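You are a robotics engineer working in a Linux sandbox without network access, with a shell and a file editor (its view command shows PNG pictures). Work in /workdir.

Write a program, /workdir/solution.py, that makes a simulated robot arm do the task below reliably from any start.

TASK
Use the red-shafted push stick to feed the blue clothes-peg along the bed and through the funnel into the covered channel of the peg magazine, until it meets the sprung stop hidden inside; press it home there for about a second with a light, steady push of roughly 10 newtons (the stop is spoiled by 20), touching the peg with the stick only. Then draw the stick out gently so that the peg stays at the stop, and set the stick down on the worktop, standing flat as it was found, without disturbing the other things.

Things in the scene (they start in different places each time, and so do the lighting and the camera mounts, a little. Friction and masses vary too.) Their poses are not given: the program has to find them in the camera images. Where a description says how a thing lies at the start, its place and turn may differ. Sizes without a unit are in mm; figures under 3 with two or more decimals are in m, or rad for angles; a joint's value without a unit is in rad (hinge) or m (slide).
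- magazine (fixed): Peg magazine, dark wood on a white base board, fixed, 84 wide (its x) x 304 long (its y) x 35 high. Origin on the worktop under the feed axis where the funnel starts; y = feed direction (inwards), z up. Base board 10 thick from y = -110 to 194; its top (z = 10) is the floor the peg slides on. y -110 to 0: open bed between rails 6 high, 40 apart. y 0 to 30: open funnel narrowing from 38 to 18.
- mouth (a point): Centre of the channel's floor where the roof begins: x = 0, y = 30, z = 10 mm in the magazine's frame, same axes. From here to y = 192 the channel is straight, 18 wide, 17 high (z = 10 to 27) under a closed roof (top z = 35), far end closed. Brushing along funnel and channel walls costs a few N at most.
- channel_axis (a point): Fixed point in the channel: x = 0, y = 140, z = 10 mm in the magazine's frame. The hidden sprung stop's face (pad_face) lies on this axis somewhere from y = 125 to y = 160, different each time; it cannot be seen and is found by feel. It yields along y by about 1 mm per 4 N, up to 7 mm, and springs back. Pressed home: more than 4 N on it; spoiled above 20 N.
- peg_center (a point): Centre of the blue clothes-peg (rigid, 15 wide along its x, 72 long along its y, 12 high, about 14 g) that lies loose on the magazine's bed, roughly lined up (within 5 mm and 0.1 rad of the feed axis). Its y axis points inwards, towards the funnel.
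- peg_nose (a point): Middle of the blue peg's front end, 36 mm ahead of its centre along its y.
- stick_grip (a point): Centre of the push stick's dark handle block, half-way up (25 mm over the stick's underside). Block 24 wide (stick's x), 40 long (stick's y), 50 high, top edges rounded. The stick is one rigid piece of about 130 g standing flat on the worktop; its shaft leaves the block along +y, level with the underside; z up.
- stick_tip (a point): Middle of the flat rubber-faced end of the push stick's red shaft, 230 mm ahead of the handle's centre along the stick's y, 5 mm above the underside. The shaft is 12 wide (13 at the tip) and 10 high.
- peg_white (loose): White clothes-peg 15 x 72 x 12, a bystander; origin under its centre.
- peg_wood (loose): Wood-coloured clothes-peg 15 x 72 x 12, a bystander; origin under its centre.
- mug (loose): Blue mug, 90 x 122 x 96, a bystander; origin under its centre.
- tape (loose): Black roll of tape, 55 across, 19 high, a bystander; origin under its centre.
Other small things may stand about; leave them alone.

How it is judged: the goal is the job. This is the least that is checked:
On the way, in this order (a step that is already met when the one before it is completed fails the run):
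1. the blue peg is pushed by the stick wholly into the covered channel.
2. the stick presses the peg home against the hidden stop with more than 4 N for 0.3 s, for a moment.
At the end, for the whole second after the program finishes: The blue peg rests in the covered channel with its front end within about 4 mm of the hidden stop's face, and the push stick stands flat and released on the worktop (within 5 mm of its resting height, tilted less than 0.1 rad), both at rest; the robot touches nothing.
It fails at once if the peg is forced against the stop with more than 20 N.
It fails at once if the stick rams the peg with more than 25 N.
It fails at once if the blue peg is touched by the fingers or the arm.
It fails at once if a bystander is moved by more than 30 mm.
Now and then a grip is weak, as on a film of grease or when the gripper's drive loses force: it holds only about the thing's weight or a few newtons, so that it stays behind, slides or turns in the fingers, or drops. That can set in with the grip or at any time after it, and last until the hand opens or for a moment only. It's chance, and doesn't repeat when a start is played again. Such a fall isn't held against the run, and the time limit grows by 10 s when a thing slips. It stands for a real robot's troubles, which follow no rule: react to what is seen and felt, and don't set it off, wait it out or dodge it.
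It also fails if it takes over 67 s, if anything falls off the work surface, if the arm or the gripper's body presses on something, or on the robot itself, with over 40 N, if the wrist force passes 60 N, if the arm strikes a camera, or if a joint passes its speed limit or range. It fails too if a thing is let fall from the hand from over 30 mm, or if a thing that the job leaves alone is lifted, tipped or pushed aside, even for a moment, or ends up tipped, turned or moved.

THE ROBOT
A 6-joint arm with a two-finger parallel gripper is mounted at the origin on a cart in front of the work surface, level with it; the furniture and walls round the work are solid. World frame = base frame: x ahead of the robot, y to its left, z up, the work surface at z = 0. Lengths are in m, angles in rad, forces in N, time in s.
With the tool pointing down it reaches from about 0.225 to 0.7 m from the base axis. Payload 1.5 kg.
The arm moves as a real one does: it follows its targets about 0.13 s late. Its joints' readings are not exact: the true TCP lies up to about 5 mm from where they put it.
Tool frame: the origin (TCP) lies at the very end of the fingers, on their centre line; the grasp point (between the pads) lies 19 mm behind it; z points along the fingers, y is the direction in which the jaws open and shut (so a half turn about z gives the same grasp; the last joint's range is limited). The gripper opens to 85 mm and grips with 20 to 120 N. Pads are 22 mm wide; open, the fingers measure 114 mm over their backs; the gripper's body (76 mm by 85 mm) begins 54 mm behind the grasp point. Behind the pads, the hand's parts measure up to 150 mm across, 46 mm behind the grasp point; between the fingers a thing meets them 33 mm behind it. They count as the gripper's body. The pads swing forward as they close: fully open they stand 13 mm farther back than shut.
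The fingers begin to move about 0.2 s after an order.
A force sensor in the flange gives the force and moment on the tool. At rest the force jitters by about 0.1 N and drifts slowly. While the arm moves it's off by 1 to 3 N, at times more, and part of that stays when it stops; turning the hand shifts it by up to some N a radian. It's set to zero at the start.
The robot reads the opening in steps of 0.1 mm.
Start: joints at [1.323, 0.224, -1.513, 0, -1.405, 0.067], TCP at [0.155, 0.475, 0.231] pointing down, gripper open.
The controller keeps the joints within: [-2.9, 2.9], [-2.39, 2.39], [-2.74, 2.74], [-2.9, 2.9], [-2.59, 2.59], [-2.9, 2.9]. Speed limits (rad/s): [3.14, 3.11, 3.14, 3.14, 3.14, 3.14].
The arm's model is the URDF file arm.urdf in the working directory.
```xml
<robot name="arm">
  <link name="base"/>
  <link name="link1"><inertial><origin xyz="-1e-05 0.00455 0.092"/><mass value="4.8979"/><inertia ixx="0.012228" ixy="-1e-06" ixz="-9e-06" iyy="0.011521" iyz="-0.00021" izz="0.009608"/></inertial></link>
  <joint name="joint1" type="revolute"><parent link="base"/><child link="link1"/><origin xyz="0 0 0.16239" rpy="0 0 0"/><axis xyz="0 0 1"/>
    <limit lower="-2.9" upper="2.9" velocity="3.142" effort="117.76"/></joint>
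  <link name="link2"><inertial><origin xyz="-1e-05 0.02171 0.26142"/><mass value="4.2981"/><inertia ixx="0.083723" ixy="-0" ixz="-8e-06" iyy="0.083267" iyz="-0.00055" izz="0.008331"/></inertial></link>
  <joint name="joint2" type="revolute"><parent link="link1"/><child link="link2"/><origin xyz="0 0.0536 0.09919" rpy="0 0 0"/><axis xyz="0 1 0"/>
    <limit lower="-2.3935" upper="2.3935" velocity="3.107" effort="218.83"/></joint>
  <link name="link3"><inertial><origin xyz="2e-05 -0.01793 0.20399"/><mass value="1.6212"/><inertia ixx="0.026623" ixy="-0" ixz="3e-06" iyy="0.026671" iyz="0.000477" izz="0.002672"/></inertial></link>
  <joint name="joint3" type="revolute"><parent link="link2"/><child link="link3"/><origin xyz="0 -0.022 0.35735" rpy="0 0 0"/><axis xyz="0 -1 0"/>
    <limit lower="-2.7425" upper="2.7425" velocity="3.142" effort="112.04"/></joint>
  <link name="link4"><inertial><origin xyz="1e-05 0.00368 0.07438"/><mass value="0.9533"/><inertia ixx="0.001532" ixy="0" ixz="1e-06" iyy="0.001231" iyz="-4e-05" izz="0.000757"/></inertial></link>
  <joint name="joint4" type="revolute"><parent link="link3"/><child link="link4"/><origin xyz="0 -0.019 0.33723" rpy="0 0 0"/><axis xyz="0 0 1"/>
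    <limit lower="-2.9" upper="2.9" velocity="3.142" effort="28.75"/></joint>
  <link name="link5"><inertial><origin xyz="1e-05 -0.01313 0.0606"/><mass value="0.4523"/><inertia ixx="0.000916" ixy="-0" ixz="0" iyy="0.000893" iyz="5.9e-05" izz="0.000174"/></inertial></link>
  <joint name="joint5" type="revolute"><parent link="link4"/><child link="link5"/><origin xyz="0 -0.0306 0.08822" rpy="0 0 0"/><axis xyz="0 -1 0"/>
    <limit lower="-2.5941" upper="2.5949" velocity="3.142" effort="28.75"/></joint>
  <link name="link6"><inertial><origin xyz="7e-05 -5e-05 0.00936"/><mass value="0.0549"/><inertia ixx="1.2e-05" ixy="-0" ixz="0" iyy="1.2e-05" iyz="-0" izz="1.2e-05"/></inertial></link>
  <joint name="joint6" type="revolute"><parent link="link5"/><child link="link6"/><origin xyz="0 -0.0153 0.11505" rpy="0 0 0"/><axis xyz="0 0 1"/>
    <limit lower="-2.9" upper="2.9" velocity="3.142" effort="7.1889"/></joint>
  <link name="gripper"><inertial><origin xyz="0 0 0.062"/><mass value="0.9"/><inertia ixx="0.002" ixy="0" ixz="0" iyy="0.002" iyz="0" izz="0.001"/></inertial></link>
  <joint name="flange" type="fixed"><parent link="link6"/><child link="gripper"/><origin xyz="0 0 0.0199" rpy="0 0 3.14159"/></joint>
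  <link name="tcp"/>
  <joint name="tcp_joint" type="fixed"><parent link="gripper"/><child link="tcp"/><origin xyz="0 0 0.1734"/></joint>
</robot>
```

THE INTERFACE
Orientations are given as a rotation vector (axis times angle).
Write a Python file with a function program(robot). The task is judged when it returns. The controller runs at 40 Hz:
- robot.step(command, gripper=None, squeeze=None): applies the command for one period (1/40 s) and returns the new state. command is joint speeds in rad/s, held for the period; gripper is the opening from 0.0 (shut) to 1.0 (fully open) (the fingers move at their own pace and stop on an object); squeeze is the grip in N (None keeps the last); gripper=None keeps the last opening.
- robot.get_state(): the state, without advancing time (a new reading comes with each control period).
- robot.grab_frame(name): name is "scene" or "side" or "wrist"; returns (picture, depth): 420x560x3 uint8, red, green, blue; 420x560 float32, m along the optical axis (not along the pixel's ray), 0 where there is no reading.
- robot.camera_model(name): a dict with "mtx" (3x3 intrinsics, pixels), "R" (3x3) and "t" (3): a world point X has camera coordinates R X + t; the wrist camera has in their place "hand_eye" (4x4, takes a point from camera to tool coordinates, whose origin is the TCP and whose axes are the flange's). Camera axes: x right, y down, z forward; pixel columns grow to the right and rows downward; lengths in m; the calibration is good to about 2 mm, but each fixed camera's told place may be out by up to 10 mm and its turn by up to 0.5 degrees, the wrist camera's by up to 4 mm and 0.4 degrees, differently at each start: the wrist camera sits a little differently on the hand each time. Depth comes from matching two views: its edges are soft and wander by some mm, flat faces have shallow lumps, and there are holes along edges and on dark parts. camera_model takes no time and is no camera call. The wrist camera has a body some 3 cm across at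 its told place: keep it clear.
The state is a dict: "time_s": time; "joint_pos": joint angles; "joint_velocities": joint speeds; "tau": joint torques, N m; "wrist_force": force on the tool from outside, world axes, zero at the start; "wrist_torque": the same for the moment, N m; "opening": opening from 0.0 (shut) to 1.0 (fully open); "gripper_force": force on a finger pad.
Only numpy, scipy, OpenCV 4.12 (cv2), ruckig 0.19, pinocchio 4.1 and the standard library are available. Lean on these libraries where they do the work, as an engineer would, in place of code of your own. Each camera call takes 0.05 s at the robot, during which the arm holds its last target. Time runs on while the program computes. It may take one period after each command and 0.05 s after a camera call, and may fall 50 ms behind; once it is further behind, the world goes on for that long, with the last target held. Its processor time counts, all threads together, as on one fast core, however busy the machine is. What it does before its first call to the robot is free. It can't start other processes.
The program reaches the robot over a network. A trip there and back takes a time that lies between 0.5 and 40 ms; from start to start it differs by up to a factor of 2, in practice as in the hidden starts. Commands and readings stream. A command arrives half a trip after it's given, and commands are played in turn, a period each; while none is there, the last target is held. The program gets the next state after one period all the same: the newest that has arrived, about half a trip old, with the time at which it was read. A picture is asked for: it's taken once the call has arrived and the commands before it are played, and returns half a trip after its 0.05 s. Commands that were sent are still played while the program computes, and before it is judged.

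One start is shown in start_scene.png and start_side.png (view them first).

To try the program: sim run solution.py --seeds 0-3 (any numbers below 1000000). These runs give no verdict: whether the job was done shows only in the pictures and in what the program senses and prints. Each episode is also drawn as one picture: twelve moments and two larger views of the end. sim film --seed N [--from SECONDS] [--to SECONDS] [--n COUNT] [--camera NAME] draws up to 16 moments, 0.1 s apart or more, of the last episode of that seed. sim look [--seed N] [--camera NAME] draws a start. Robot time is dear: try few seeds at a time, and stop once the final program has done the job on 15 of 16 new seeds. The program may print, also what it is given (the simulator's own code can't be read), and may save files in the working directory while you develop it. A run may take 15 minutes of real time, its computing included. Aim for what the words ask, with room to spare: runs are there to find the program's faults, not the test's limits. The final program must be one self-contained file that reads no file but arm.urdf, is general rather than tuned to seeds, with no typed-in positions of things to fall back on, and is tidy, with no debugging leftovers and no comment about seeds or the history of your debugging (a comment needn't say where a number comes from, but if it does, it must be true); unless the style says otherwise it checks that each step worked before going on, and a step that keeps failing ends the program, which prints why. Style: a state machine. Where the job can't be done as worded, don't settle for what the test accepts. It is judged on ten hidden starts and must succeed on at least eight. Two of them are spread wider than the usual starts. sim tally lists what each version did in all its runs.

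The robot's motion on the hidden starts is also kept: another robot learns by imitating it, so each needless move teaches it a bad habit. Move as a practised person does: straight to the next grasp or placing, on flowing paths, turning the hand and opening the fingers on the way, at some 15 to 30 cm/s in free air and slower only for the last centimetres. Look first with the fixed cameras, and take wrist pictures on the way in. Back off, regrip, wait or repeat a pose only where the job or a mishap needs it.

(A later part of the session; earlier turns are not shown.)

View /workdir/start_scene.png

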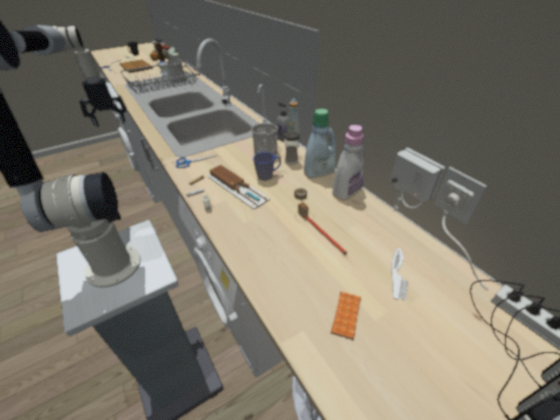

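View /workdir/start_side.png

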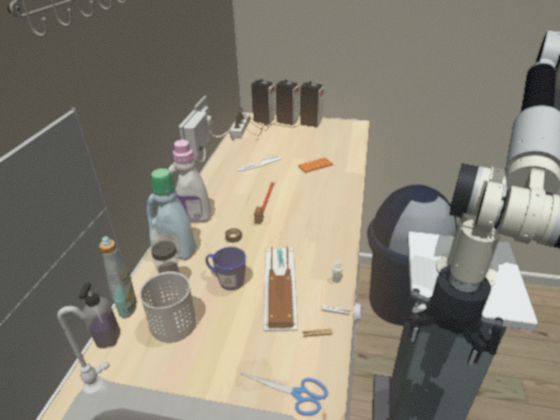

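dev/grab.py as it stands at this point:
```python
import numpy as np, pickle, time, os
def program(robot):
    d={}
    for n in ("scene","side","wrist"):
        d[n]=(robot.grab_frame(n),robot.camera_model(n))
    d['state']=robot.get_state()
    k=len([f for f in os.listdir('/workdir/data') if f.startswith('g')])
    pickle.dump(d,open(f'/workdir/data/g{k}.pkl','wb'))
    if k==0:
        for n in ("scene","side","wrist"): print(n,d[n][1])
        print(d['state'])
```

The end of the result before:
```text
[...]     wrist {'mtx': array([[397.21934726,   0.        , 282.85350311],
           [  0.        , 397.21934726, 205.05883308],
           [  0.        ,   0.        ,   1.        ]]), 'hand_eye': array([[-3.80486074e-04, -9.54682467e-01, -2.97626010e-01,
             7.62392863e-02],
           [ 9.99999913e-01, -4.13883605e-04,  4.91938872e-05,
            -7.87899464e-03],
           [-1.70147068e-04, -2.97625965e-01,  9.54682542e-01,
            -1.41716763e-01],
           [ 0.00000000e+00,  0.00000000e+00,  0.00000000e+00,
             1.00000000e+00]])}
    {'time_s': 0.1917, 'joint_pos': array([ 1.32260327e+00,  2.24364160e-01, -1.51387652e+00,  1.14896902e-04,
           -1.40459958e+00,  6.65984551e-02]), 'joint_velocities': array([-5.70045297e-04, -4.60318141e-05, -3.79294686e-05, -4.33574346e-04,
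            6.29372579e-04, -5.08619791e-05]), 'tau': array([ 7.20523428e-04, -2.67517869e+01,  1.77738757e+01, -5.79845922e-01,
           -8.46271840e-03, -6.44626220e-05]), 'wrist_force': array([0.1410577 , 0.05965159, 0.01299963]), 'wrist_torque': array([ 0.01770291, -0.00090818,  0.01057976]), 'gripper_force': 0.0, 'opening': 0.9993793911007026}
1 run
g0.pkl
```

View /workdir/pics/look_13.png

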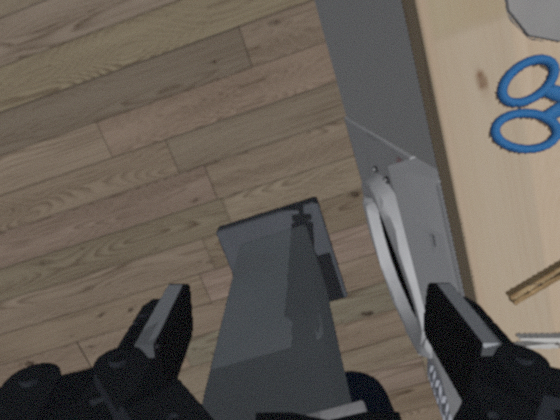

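```bash
cd /workdir; sim run dev/grab.py --seeds 1-11 | grep -v peaks; ls data; cat > dev/top.py <<'E'
import numpy as np,pickle,cv2,sys
def ortho(img,cam,z,x0=0.15,x1=0.9,y0=-0.6,y1=0.5,res=0.002):
    xs=np.arange(x1,x0,-res); ys=np.arange(y1,y0,-res)
    X,Y=np.meshgrid(xs,ys,indexing='ij')
    P=np.stack([X,Y,np.full_like(X,z)],-1)@cam['R'].T+cam['t']
    uv=P@cam['mtx'].T; uv=(uv[...,:2]/uv[...,2:]).astype('f4')
    return cv2.remap(img,uv[...,0],uv[...,1],cv2.INTER_LINEAR)
def cloud(dep,cam):
    K=cam['mtx']; v,u=np.mgrid[:420,:560]
    P=np.stack([(u-K[0,2])/K[0,0]*dep,(v-K[1,2])/K[1,1]*dep,dep],-1)
    return (P-cam['t'])@cam['R']
if __name__=='__main__':
    rows=[]
    for k in range(12):
        d=pickle.load(open(f'data/g{k}.pkl','rb'))
        rows.append(ortho(d['side'][0][0],d['side'][1],0.01))
    cv2.imwrite('m0.png',np.vstack([np.hstack(rows[i:i+3]) for i in range(0,12,3)])[...,::-1])
    d=pickle.load(open(f'data/g0.pkl','rb'))
    o=[]
    for n in('scene','side'):
        (im,dep),cam=d[n]; P=cloud(dep,cam); print(-cam['R'].T@cam['t'])
        h=cv2.applyColorMap(np.clip((P[...,2]+0.02)/0.08*255,0,255).astype('u1'),cv2.COLORMAP_JET); h[dep==0]=0
        o.append(np.hstack([im[...,::-1],h]))
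    cv2.imwrite('m1.png',cv2.resize(np.vstack(o),None,fx=1.6,fy=1.6))
E
python dev/top.py
```

View /workdir/m0.png

View /workdir/m1.png

```text
seed 1: ran (1.52 s)
seed 2: ran (1.49 s)
seed 3: ran (1.5 s)
seed 4: ran (1.52 s)
seed 5: ran (1.5 s)
seed 6: ran (1.52 s)
seed 7: ran (1.53 s)
seed 8: ran (1.52 s)
seed 9: ran (1.49 s)
seed 10: ran (1.49 s)
seed 11: ran (1.49 s)
11 run
g0.pkl
g1.pkl
g10.pkl
g11.pkl
g2.pkl
g3.pkl
g4.pkl
g5.pkl
g6.pkl
g7.pkl
g8.pkl
g9.pkl
[ 0.12929803 -0.83427626  0.72207557]
[0.3259378  0.95482272 0.82411651]
```

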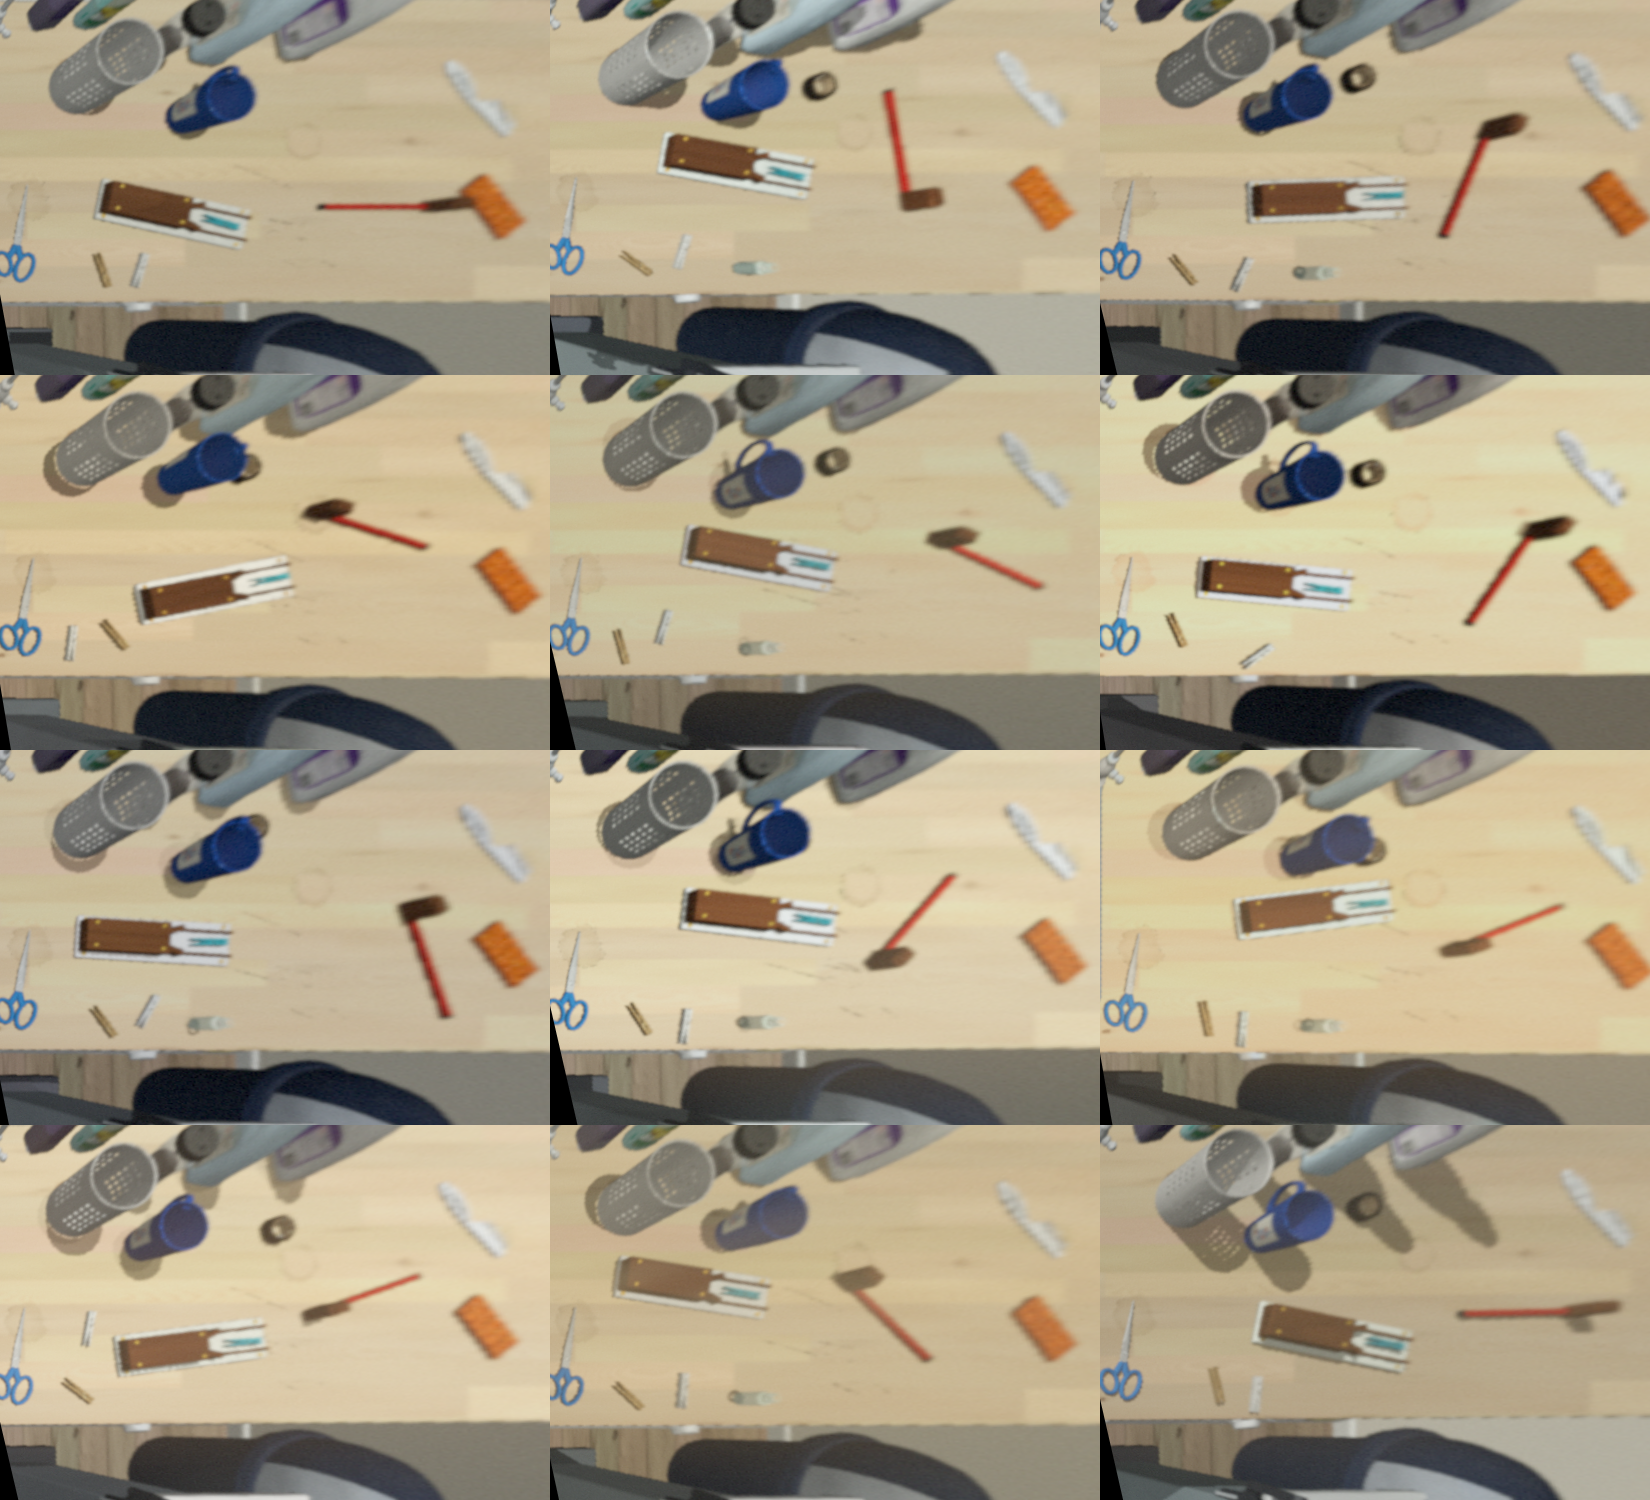

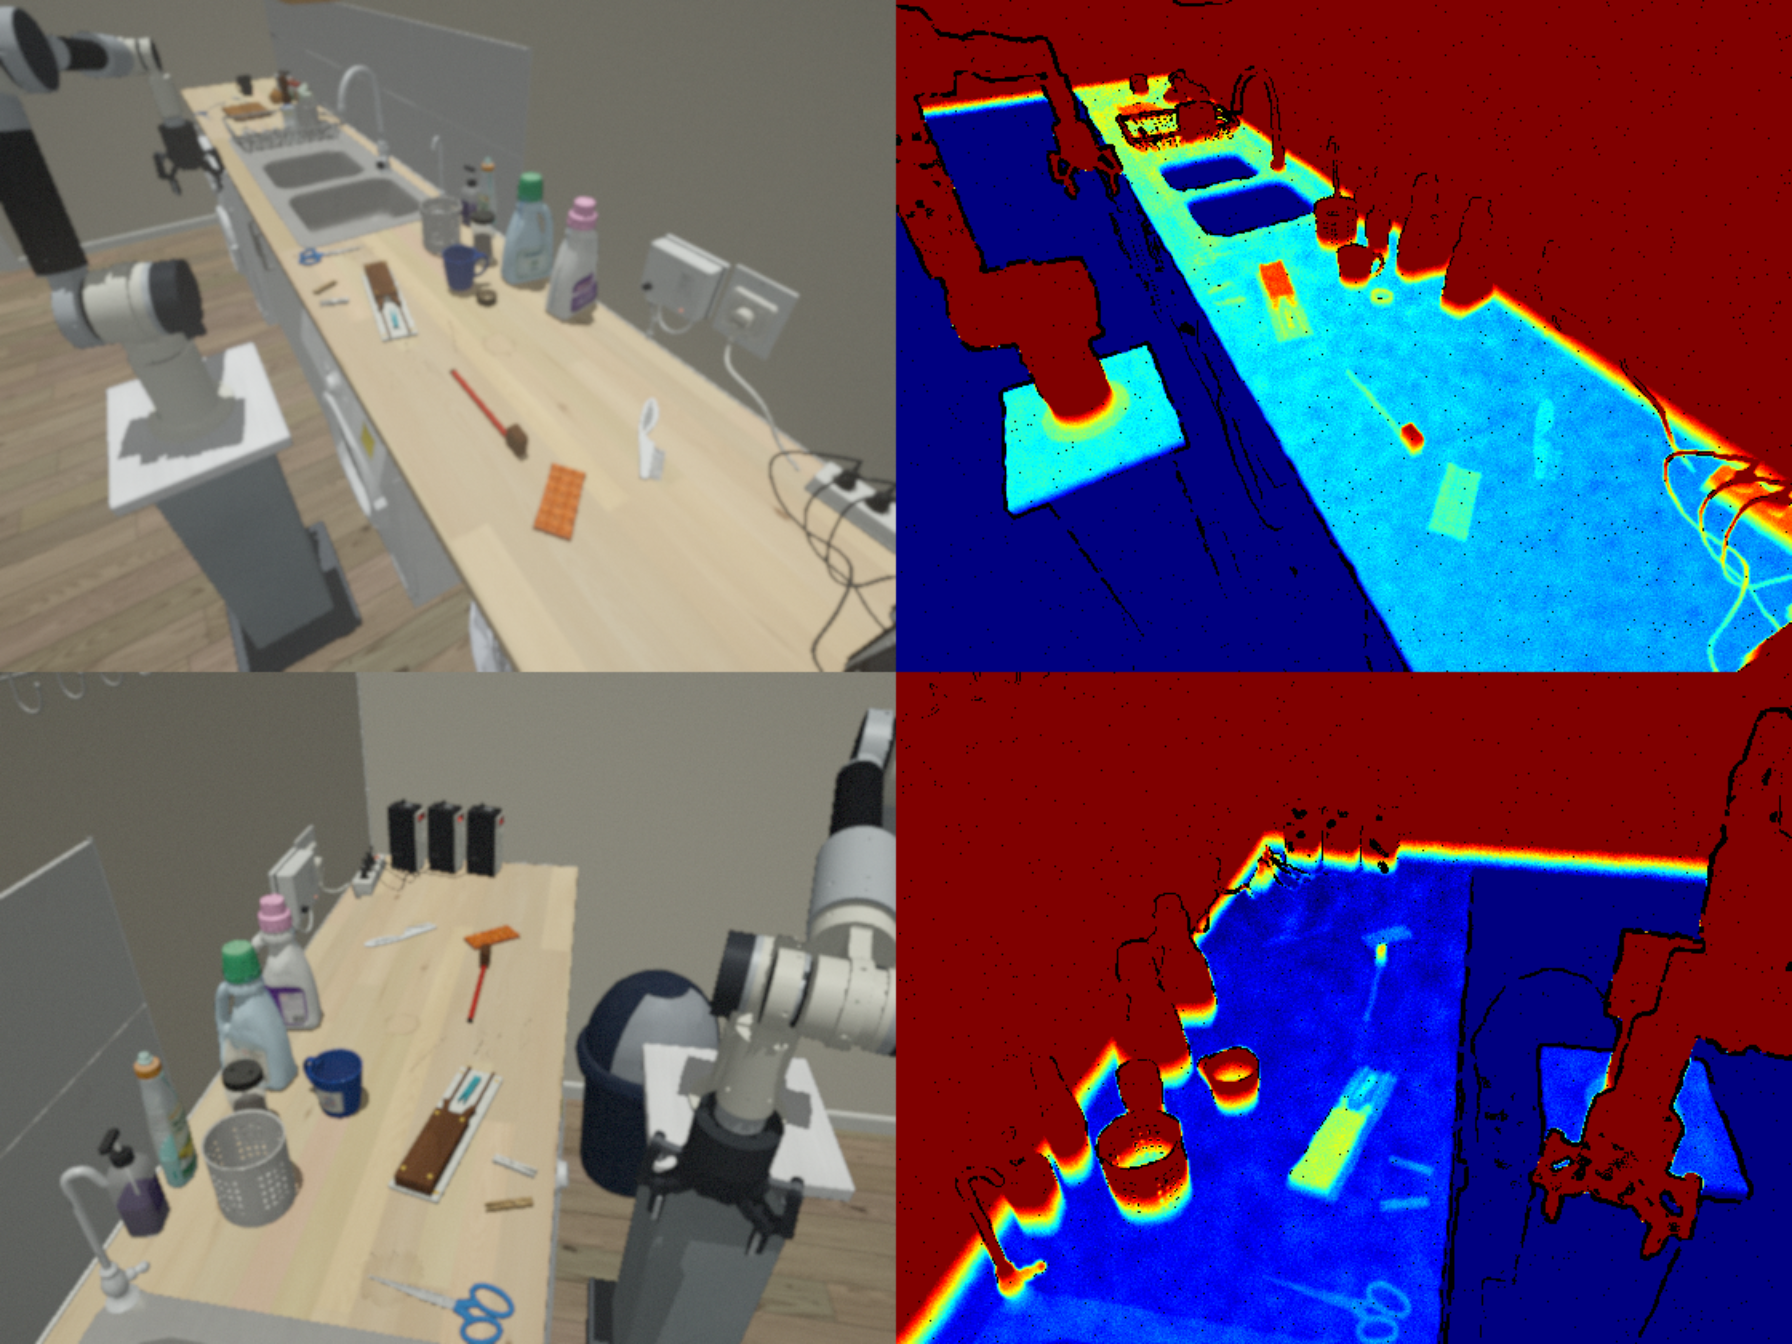

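```bash
cd /workdir; cat > dev/lib.py <<'E'
import numpy as np, cv2, pinocchio as pin
from scipy.spatial.transform import Rotation
DT=0.025
class View:
    def __init__(s,rgb,depth,K,R,t):
        s.rgb,s.depth,s.K=rgb,depth,K; s.R=R; s.c=-R.T@t
    def project(s,P):
        p=(P-s.c)@s.R.T@s.K.T; return p[...,:2]/p[...,2:]
    def rays(s,u,v):
        K=s.K
        return np.stack([(u-K[0,2])/K[0,0],(v-K[1,2])/K[1,1],np.ones(np.shape(u))],-1)@s.R
    def cloud(s,step=1):
        v,u=np.mgrid[:420:step,:560:step]
        return s.c+s.rays(u,v)*s.depth[::step,::step,None]
    def on_plane(s,u,v,z):
        r=s.rays(u,v); return s.c+r*((z-s.c[2])/r[...,2:])
    def level(s):
        P=s.cloud(4)[s.depth[::4,::4]>0]
        r=np.hypot(P[:,0],P[:,1])
        P=P[(abs(P[:,2])<0.035)&(r>0.3)&(r<0.8)&(P[:,0]>0.3)]
        A=np.c_[P[:,:2],np.ones(len(P))]; w=np.array([0,0,np.median(P[:,2])])
        for tol in (0.012,0.006,0.003,0.003):
            k=abs(A@w-P[:,2])<tol; w=np.linalg.lstsq(A[k],P[k,2],rcond=None)[0]
        n=np.array([-w[0],-w[1],1]); n/=np.linalg.norm(n)
        Q=Rotation.from_rotvec(np.cross(n,[0,0,1])).as_matrix()
        s.c=np.array([s.c[0],s.c[1],n@(s.c-[0,0,w[2]])]); s.R=s.R@Q.T
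        return w
def fixed(d,n):
    (im,dep),cam=d[n]; v=View(im,dep,cam['mtx'],cam['R'],cam['t']); v.w=v.level(); return v
def blobs(mask,minpx):
    n,lab,st,_=cv2.connectedComponentsWithStats(mask.astype('u1'))
    for i in range(1,n):
        if st[i,4]>=minpx:
            x,y,w,h=st[i,:4]; v,u=np.nonzero(lab[y:y+h,x:x+w]==i); yield u+x,v+y
def pca(P):
    m=P.mean(0); w,V=np.linalg.eigh(np.cov((P-m).T)); return m,V[:,1],np.sqrt(12*w[::-1])
def find_stick(v):
    f=v.rgb.astype('f4'); r,g,b=f[...,0],f[...,1],f[...,2]
    red=(r-2*g+b)/(r+g+b+30)
    C=v.cloud(); best=None
    for u,w in blobs(red>0.08,25):
        P=v.on_plane(u,w,0.005)[:,:2]; m,a,(L,W)=pca(P)
        if L<0.1 or L>0.3 or W>0.035 or np.hypot(*m)>0.9: continue
        s=(C[...,:2]-m)@a; t=(C[...,:2]-m)@[-a[1],a[0]]
        k=(abs(t)<0.022)&(abs(s)<0.2)&(C[...,2]>0.03)&(C[...,2]<0.06)&(v.depth>0)
        if k.sum()<8: continue
        if np.median(s[k])>0: a=-a; s=-s
        ss=(P-m)@a
        best=(m+a*np.median(s[k]),np.arctan2(a[1],a[0]),L,W,ss.max()-np.median(s[k]),k.sum())
    return best
def find_mag(v):
    f=v.rgb.astype('f4'); r,g,b=f[...,0],f[...,1],f[...,2]
    C=v.cloud(); out=[]
    cy=(np.minimum(g,b)-r)/(r+g+b+30)
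    pegs=[v.on_plane(u,w,0.016)[:,:2] for u,w in blobs((cy>0.04)&(C[...,2]<0.035),8)]
    for u,w in blobs((abs(C[...,2]-0.035)<0.007)&(v.depth>0),100):
        P=C[w,u,:2]; m,a,(L,W)=pca(P)
        if not(0.13<L<0.23 and 0.035<W<0.08): continue
        for p in pegs:
            pm=p.mean(0); s=(pm-m)@a
            if 0.12<abs(s)<0.22 and abs((pm-m)@[-a[1],a[0]])<0.025:
                a=-a*np.sign(s); out.append((m-a*0.108,np.arctan2(a[1],a[0]),L,W,s,pca(p)[2]))
    return out
class Arm:
    def __init__(s,robot):
        s.r=robot; s.m=pin.buildModelFromUrdf('/workdir/arm.urdf'); s.d=s.m.createData(); s.f=s.m.getFrameId('tcp')
        s.st=robot.get_state(); s.q=np.array(s.st['joint_pos']); s.log=[]; s.pics={}; s.tag=''
        T=s.fk(s.q); s.pose=np.r_[T[:3,3],np.arctan2(T[1,0],T[0,0])]
    def fk(s,q):
        pin.framesForwardKinematics(s.m,s.d,q); return s.d.oMf[s.f].homogeneous.copy()
    def ik(s,p,q):
        R=Rotation.from_euler('z',p[3]).as_matrix()@np.diag([1.,-1,-1]); q=q.copy()
        for _ in range(4):
            T=s.fk(q); e=np.r_[p[:3]-T[:3,3],pin.log3(R@T[:3,:3].T)]
            q+=np.linalg.solve(pin.computeFrameJacobian(s.m,s.d,q,s.f,pin.LOCAL_WORLD_ALIGNED),e)
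        return q
    def step(s,p,**k):
        q=s.ik(p,s.q); v=np.clip((q-s.q)/DT,-2.6,2.6); s.q=s.q+v*DT; s.pose=np.array(p); s.st=s.r.step(v,**k)
        s.log.append(dict(s.st,qt=s.q.copy(),pose=s.pose,tag=s.tag,T=s.fk(np.array(s.st['joint_pos']))))
    def move(s,p,T,**k):
        p0=s.pose.copy(); n=int(T/DT)
        for i in range(1,n+1):
            x=i/n; s.step(p0+(np.array(p)-p0)*x**3*(10-15*x+6*x*x),**k)
    def wait(s,T,**k):
        for i in range(int(T/DT)): s.step(s.pose,**k)
    def pic(s,key,n):
        t0=s.r.get_state(); fr=s.r.grab_frame(n); t1=s.r.get_state()
        s.pics[key]=dict(frame=fr,cam=s.r.camera_model(n),t0=t0,t1=t1,T=s.fk(np.array(t1['joint_pos'])))
        return s.pics[key]
if __name__=='__main__':
    import pickle
    np.set_printoptions(precision=4,suppress=True,legacy='1.25',linewidth=200)
    for k in range(12):
        d=pickle.load(open(f'data/g{k}.pkl','rb'))
        for n in('scene','side'):
            v=fixed(d,n); print(k,n,v.w,'\n   ',np.hstack(find_stick(v) or [0]),[np.hstack(x) for x in find_mag(v)])
E
python dev/lib.py
```

```text
0 scene [-0.0061  0.0069  0.0118] 
    [  0.4957  -0.4086   1.5666   0.1937   0.0111   0.2316 141.    ] [array([ 0.469 ,  0.0842,  1.3529,  0.1621,  0.0615, -0.1562,  0.0491,  0.0118])]
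0 side [-0.007   0.0051 -0.0075] 
    [ 0.4976 -0.3859  1.5784  0.2245  0.011   0.21   42.    ] [array([ 0.4708,  0.1104,  1.3557,  0.1687,  0.0597, -0.17  ,  0.0677,  0.0156])]
1 scene [ 0.001   0.0073 -0.0005] 
    [  0.4756  -0.2405   0.1807   0.2052   0.0162   0.2356 105.    ] [array([ 0.541 ,  0.0684,  1.3736,  0.1635,  0.0595, -0.1578,  0.0636,  0.0123])]
1 side [ 0.0057  0.0066 -0.0114] 
    [ 0.4997 -0.2406  0.1855  0.2114  0.0199  0.2213 76.    ] [array([ 0.5604,  0.0831,  1.401 ,  0.1654,  0.0614, -0.1741,  0.0681,  0.0153])]
2 scene [ 0.0023 -0.0041 -0.0068] 
    [ 0.6305 -0.2566  2.7577  0.2146  0.0148  0.2174 99.    ] [array([ 0.4953,  0.0101,  1.6242,  0.1578,  0.06  , -0.1649,  0.0663,  0.016 ])]
2 side [ 0.0014 -0.0076  0.0072] 
    [ 0.6281 -0.2596  2.7373  0.2228  0.0163  0.2166 79.    ] [array([ 0.4974,  0.0313,  1.5966,  0.1658,  0.0597, -0.1866,  0.0609,  0.0131])]
3 scene [ 0.0012  0.0049 -0.0022] 
    [ 0.631  -0.1497 -1.8737  0.2209  0.0111  0.2135 70.    ] [array([ 0.4791,  0.0222,  1.7658,  0.1597,  0.0618, -0.1662,  0.0636,  0.0137])]
3 side [-0.0031 -0.0007 -0.0002] 
    [ 0.6344 -0.1332 -1.8815  0.2031  0.0139  0.2327 95.    ] [array([ 0.4809,  0.0384,  1.7709,  0.1637,  0.0593, -0.1882,  0.0608,  0.0103])]
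4 scene [-0.0036 -0.0015  0.0032] 
    [ 0.5628 -0.3035 -1.9969  0.2144  0.0111  0.2126 81.    ] [array([ 0.516 ,  0.03  ,  1.3804,  0.1644,  0.0605, -0.1598,  0.0568,  0.0143])]
4 side [-0.0058  0.005  -0.0073] 
    [ 0.5845 -0.297  -1.9976  0.196   0.0131  0.2364 68.    ] [array([ 0.5279,  0.0362,  1.3437,  0.1706,  0.0627, -0.1757,  0.0666,  0.0151])]
5 scene [-0.0032 -0.0042 -0.0032] 
    [  0.5924  -0.3705   2.5377   0.2108   0.013    0.2231 122.    ] [array([ 0.4764,  0.1068,  1.4788,  0.164 ,  0.0586, -0.1521,  0.0628,  0.0147])]
5 side [ 0.0009  0.0048 -0.0015] 
    [ 0.5828 -0.3782  2.5309  0.2178  0.0144  0.218  65.    ] [array([ 0.4787,  0.1153,  1.4668,  0.1634,  0.0606, -0.1726,  0.0687,  0.0144])]
6 scene [0.0026 0.0004 0.0039] 
    [  0.5719  -0.3208  -2.7621   0.2077   0.0112   0.2149 101.    ] [array([ 0.5063,  0.145 ,  1.4815,  0.1655,  0.0603, -0.1623,  0.059 ,  0.0147])]
6 side [0.0067 0.0004 0.0009] 
    [ 0.5743 -0.3155 -2.7734  0.2065  0.0185  0.2273 65.    ] [array([ 0.5099,  0.1653,  1.5075,  0.1662,  0.0609, -0.1821,  0.0662,  0.0143])]
7 scene [-0.0038  0.0026 -0.0003] 
    [  0.4794  -0.161   -0.7396   0.2102   0.0133   0.2235 102.    ] [array([ 0.5541,  0.0283,  1.4526,  0.163 ,  0.0597, -0.1569,  0.0615,  0.013 ])]
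7 side [ 0.0009  0.0004 -0.0002] 
    [ 0.4751 -0.156  -0.7269  0.2004  0.0132  0.2346 92.    ] [array([ 0.5633,  0.0483,  1.4708,  0.1708,  0.0608, -0.1755,  0.0677,  0.0147])]
8 scene [ 0.0068 -0.0051 -0.0067] 
    [ 0.5136 -0.1916 -1.1886  0.2083  0.0123  0.2193 92.    ] [array([ 0.5888,  0.0435,  1.705 ,  0.165 ,  0.0605, -0.1615,  0.0598,  0.0146])]
8 side [-0.0043 -0.0042  0.0079] 
    [ 0.5006 -0.1856 -1.1945  0.1695  0.0094  0.2367 58.    ] [array([ 0.587 ,  0.053 ,  1.698 ,  0.1652,  0.0592, -0.1865,  0.0539,  0.011 ])]
9 scene [0.0034 0.0059 0.0041] 
    [ 0.5231 -0.166  -1.261   0.2363  0.0174  0.2183 97.    ] [array([ 0.4458,  0.0459,  1.668 ,  0.1574,  0.0615, -0.1576,  0.0634,  0.0165])]
9 side [-0.0028  0.0074 -0.0129] 
    [ 0.5293 -0.1495 -1.2381  0.1559  0.0085  0.2355 85.    ] [array([ 0.4659,  0.0685,  1.699 ,  0.1674,  0.0593, -0.183 ,  0.0549,  0.012 ])]
10 scene [0.0022 0.0044 0.0055] 
    [ 0.5835 -0.1242 -2.3403  0.214   0.0088  0.2092 66.    ] [array([ 0.5685,  0.1533,  1.4056,  0.1608,  0.0593, -0.1553,  0.0512,  0.0094])]
10 side [-0.0042  0.0056 -0.0019] 
    [ 0.5988 -0.1084 -2.342   0.1297  0.0107  0.2289 98.    ] [array([ 0.5769,  0.1781,  1.445 ,  0.1621,  0.0601, -0.1755,  0.0505,  0.0094])]
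11 scene [-0.0048 -0.0021 -0.0023] 
    [  0.5067  -0.4539   1.5893   0.2038   0.0157   0.2321 146.    ] [array([ 0.4432, -0.0087,  1.3625,  0.164 ,  0.0591, -0.1616,  0.061 ,  0.0146])]
11 side [0.0016 0.0018 0.0028] 
    [ 0.5271 -0.442   1.5933  0.2131  0.0115  0.2113 52.    ] [array([ 0.4651,  0.0058,  1.3482,  0.1694,  0.0608, -0.1752,  0.0686,  0.0145])]
```

```bash
cd /workdir; cat > dev/ex1.py <<'E'
import sys; sys.path.insert(0,'/workdir/dev')
from lib import *
import pickle,os
def program(robot):
    a=Arm(robot); d={}
    for n in('scene','side'):
        p=a.pic('0'+n,n); d[n]=(p['frame'],p['cam'])
    vs=[fixed(d,n) for n in('scene','side')]
    S=[find_stick(v) for v in vs]; M=[find_mag(v)[0] for v in vs]
    s=(S[0][0]+S[1][0])/2; th=S[0][1]; m=(M[0][0]+M[1][0])/2; ph=(M[0][1]+M[1][1])/2
    u=np.array([np.cos(ph),np.sin(ph)]); us=np.array([np.cos(th),np.sin(th)])
    flip=np.pi*(abs(th-1.57)>0.5)
    if flip and th<0: th+=2*np.pi
    print(s,th,m,ph,flip,a.pose)
    a.tag='mag'; a.move([*(m+u*0.04),0.2,ph],2.5); a.wait(.4); a.pic('mag1','wrist')
    a.move([*(m-u*0.06),0.11,ph],1.2); a.wait(.4); a.pic('mag2','wrist')
    a.tag='stick'; a.move([*s,0.12,th-flip],2.5); a.wait(.4); p=a.pic('st1','wrist')
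    a.move([*s,0.075,th-flip],0.6,gripper=0.75); a.wait(.4); p=a.pic('st2','wrist')
    a.move([*s,0.012,th-flip],0.9); a.wait(.3); a.pic('st3','wrist'); a.tag='close'; a.wait(1.2,gripper=0.,squeeze=80); a.pic('g0','wrist')
    a.tag='lift'; a.move([*s,0.035,th-flip],0.6); a.wait(.4); a.pic('g1','wrist')
    a.tag='carry'; a.move([*(m-u*0.38),0.035,ph-flip],2.); a.wait(.5)
    for n in('scene','side','wrist'): a.pic('pre'+n,n)
    a.tag='down'; a.move([*(m-u*0.38),0.018,ph-flip],0.6); a.wait(0.3)
    f0=a.st['wrist_force'][2]; p=a.pose.copy()
    while a.st['wrist_force'][2]-f0<10 and p[2]>0.004:
        p[2]-=0.006*DT; a.step(p)
    a.wait(.5); a.tag='open'; a.wait(.8,gripper=0.7); p[2]=0.08; a.move(p,0.8)
    pickle.dump((a.log,a.pics),open(f'/workdir/data/ex1_{int(flip>0)}.pkl','wb'))
E
sim run dev/ex1.py --seeds 0,3
```

```text
seed 0: ran (20.55 s, 0.06 s of it while the program computed)
  peaks (forces smoothed over 0.04 s; joint_speed as a share of its limit): {'wrist_N': 9.69, 'joint_speed': 0.27}
  printed:
    [ 0.49664438 -0.39723869] 1.566564852211365 [0.46988812 0.0972926 ] 1.3543069179358243 0.0 [0.15473713 0.47517269 0.23071704 1.2559889 ]
seed 3: ran (20.57 s)
  peaks (forces smoothed over 0.04 s; joint_speed as a share of its limit): {'wrist_N': 13.82, 'joint_speed': 0.38}
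  printed:
    [ 0.62932168 -0.25811973] 2.757731428261786 [0.49634285 0.02066251] 1.6104224630501256 3.141592653589793 [0.1547346  0.47517276 0.23071265 1.2559861 ]
seed 0 drawn, picture: /workdir/pics/film_14_0.png
seed 3 drawn, picture: /workdir/pics/film_14_3.png
2 run
```

```bash
cd /workdir; python -c "
import pickle,cv2,numpy as np
for f in (0,1):
    log,p=pickle.load(open(f'data/ex1_{f}.pkl','rb'))
    im=[p[k]['frame'][0][...,::-1] for k in ('mag1','mag2','st1','st2','st3','g0','prewrist','prescene','preside')]
    cv2.imwrite(f'm{f}.png',np.vstack([np.hstack(im[i:i+3]) for i in (0,3,6)]))
    for k in p: print(k,p[k]['t0']['time_s'],p[k]['t1']['time_s'])
    print(p['mag1']['cam'])
"; python -c "import matplotlib"
```

View /workdir/m0.png

View /workdir/m1.png

```text
0scene 0.0 0.0583
0side 0.0583 0.125
mag1 3.0833 3.15
mag2 4.725 4.7917
st1 7.6917 7.7667
st2 8.7417 8.8083
st3 9.9833 10.05
g0 11.225 11.2917
g1 12.2667 12.3333
prescene 14.8333 14.9
preside 14.9 14.9667
prewrist 14.9667 15.0333
{'mtx': array([[397.21934726,   0.        , 282.85350311],
       [  0.        , 397.21934726, 205.05883308],
       [  0.        ,   0.        ,   1.        ]]), 'hand_eye': array([[-3.80486074e-04, -9.54682467e-01, -2.97626010e-01,
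         7.62392863e-02],
       [ 9.99999913e-01, -4.13883605e-04,  4.91938872e-05,
        -7.87899464e-03],
       [-1.70147068e-04, -2.97625965e-01,  9.54682542e-01,
        -1.41716763e-01],
       [ 0.00000000e+00,  0.00000000e+00,  0.00000000e+00,
         1.00000000e+00]])}
0scene 0.0 0.0583
0side 0.0583 0.125
mag1 3.025 3.0917
mag2 4.6667 4.7333
st1 7.6333 7.7
st2 8.675 8.7417
st3 9.9167 9.9833
g0 11.1583 11.225
g1 12.2 12.2667
prescene 14.7667 14.8417
preside 14.8417 14.9083
prewrist 14.9083 14.975
{'mtx': array([[397.21934726,   0.        , 282.85350311],
       [  0.        , 397.21934726, 205.05883308],
       [  0.        ,   0.        ,   1.        ]]), 'hand_eye': array([[-3.80486074e-04, -9.54682467e-01, -2.97626010e-01,
         7.62396957e-02],
       [ 9.99999913e-01, -4.13883605e-04,  4.91938872e-05,
        -7.88118273e-03],
       [-1.70147068e-04, -2.97625965e-01,  9.54682542e-01,
        -1.41716876e-01],
       [ 0.00000000e+00,  0.00000000e+00,  0.00000000e+00,
         1.00000000e+00]])}
Traceback (most recent call last):
  File "<string>", line 1, in <module>
    import matplotlib
ModuleNotFoundError: No module named 'matplotlib'
```

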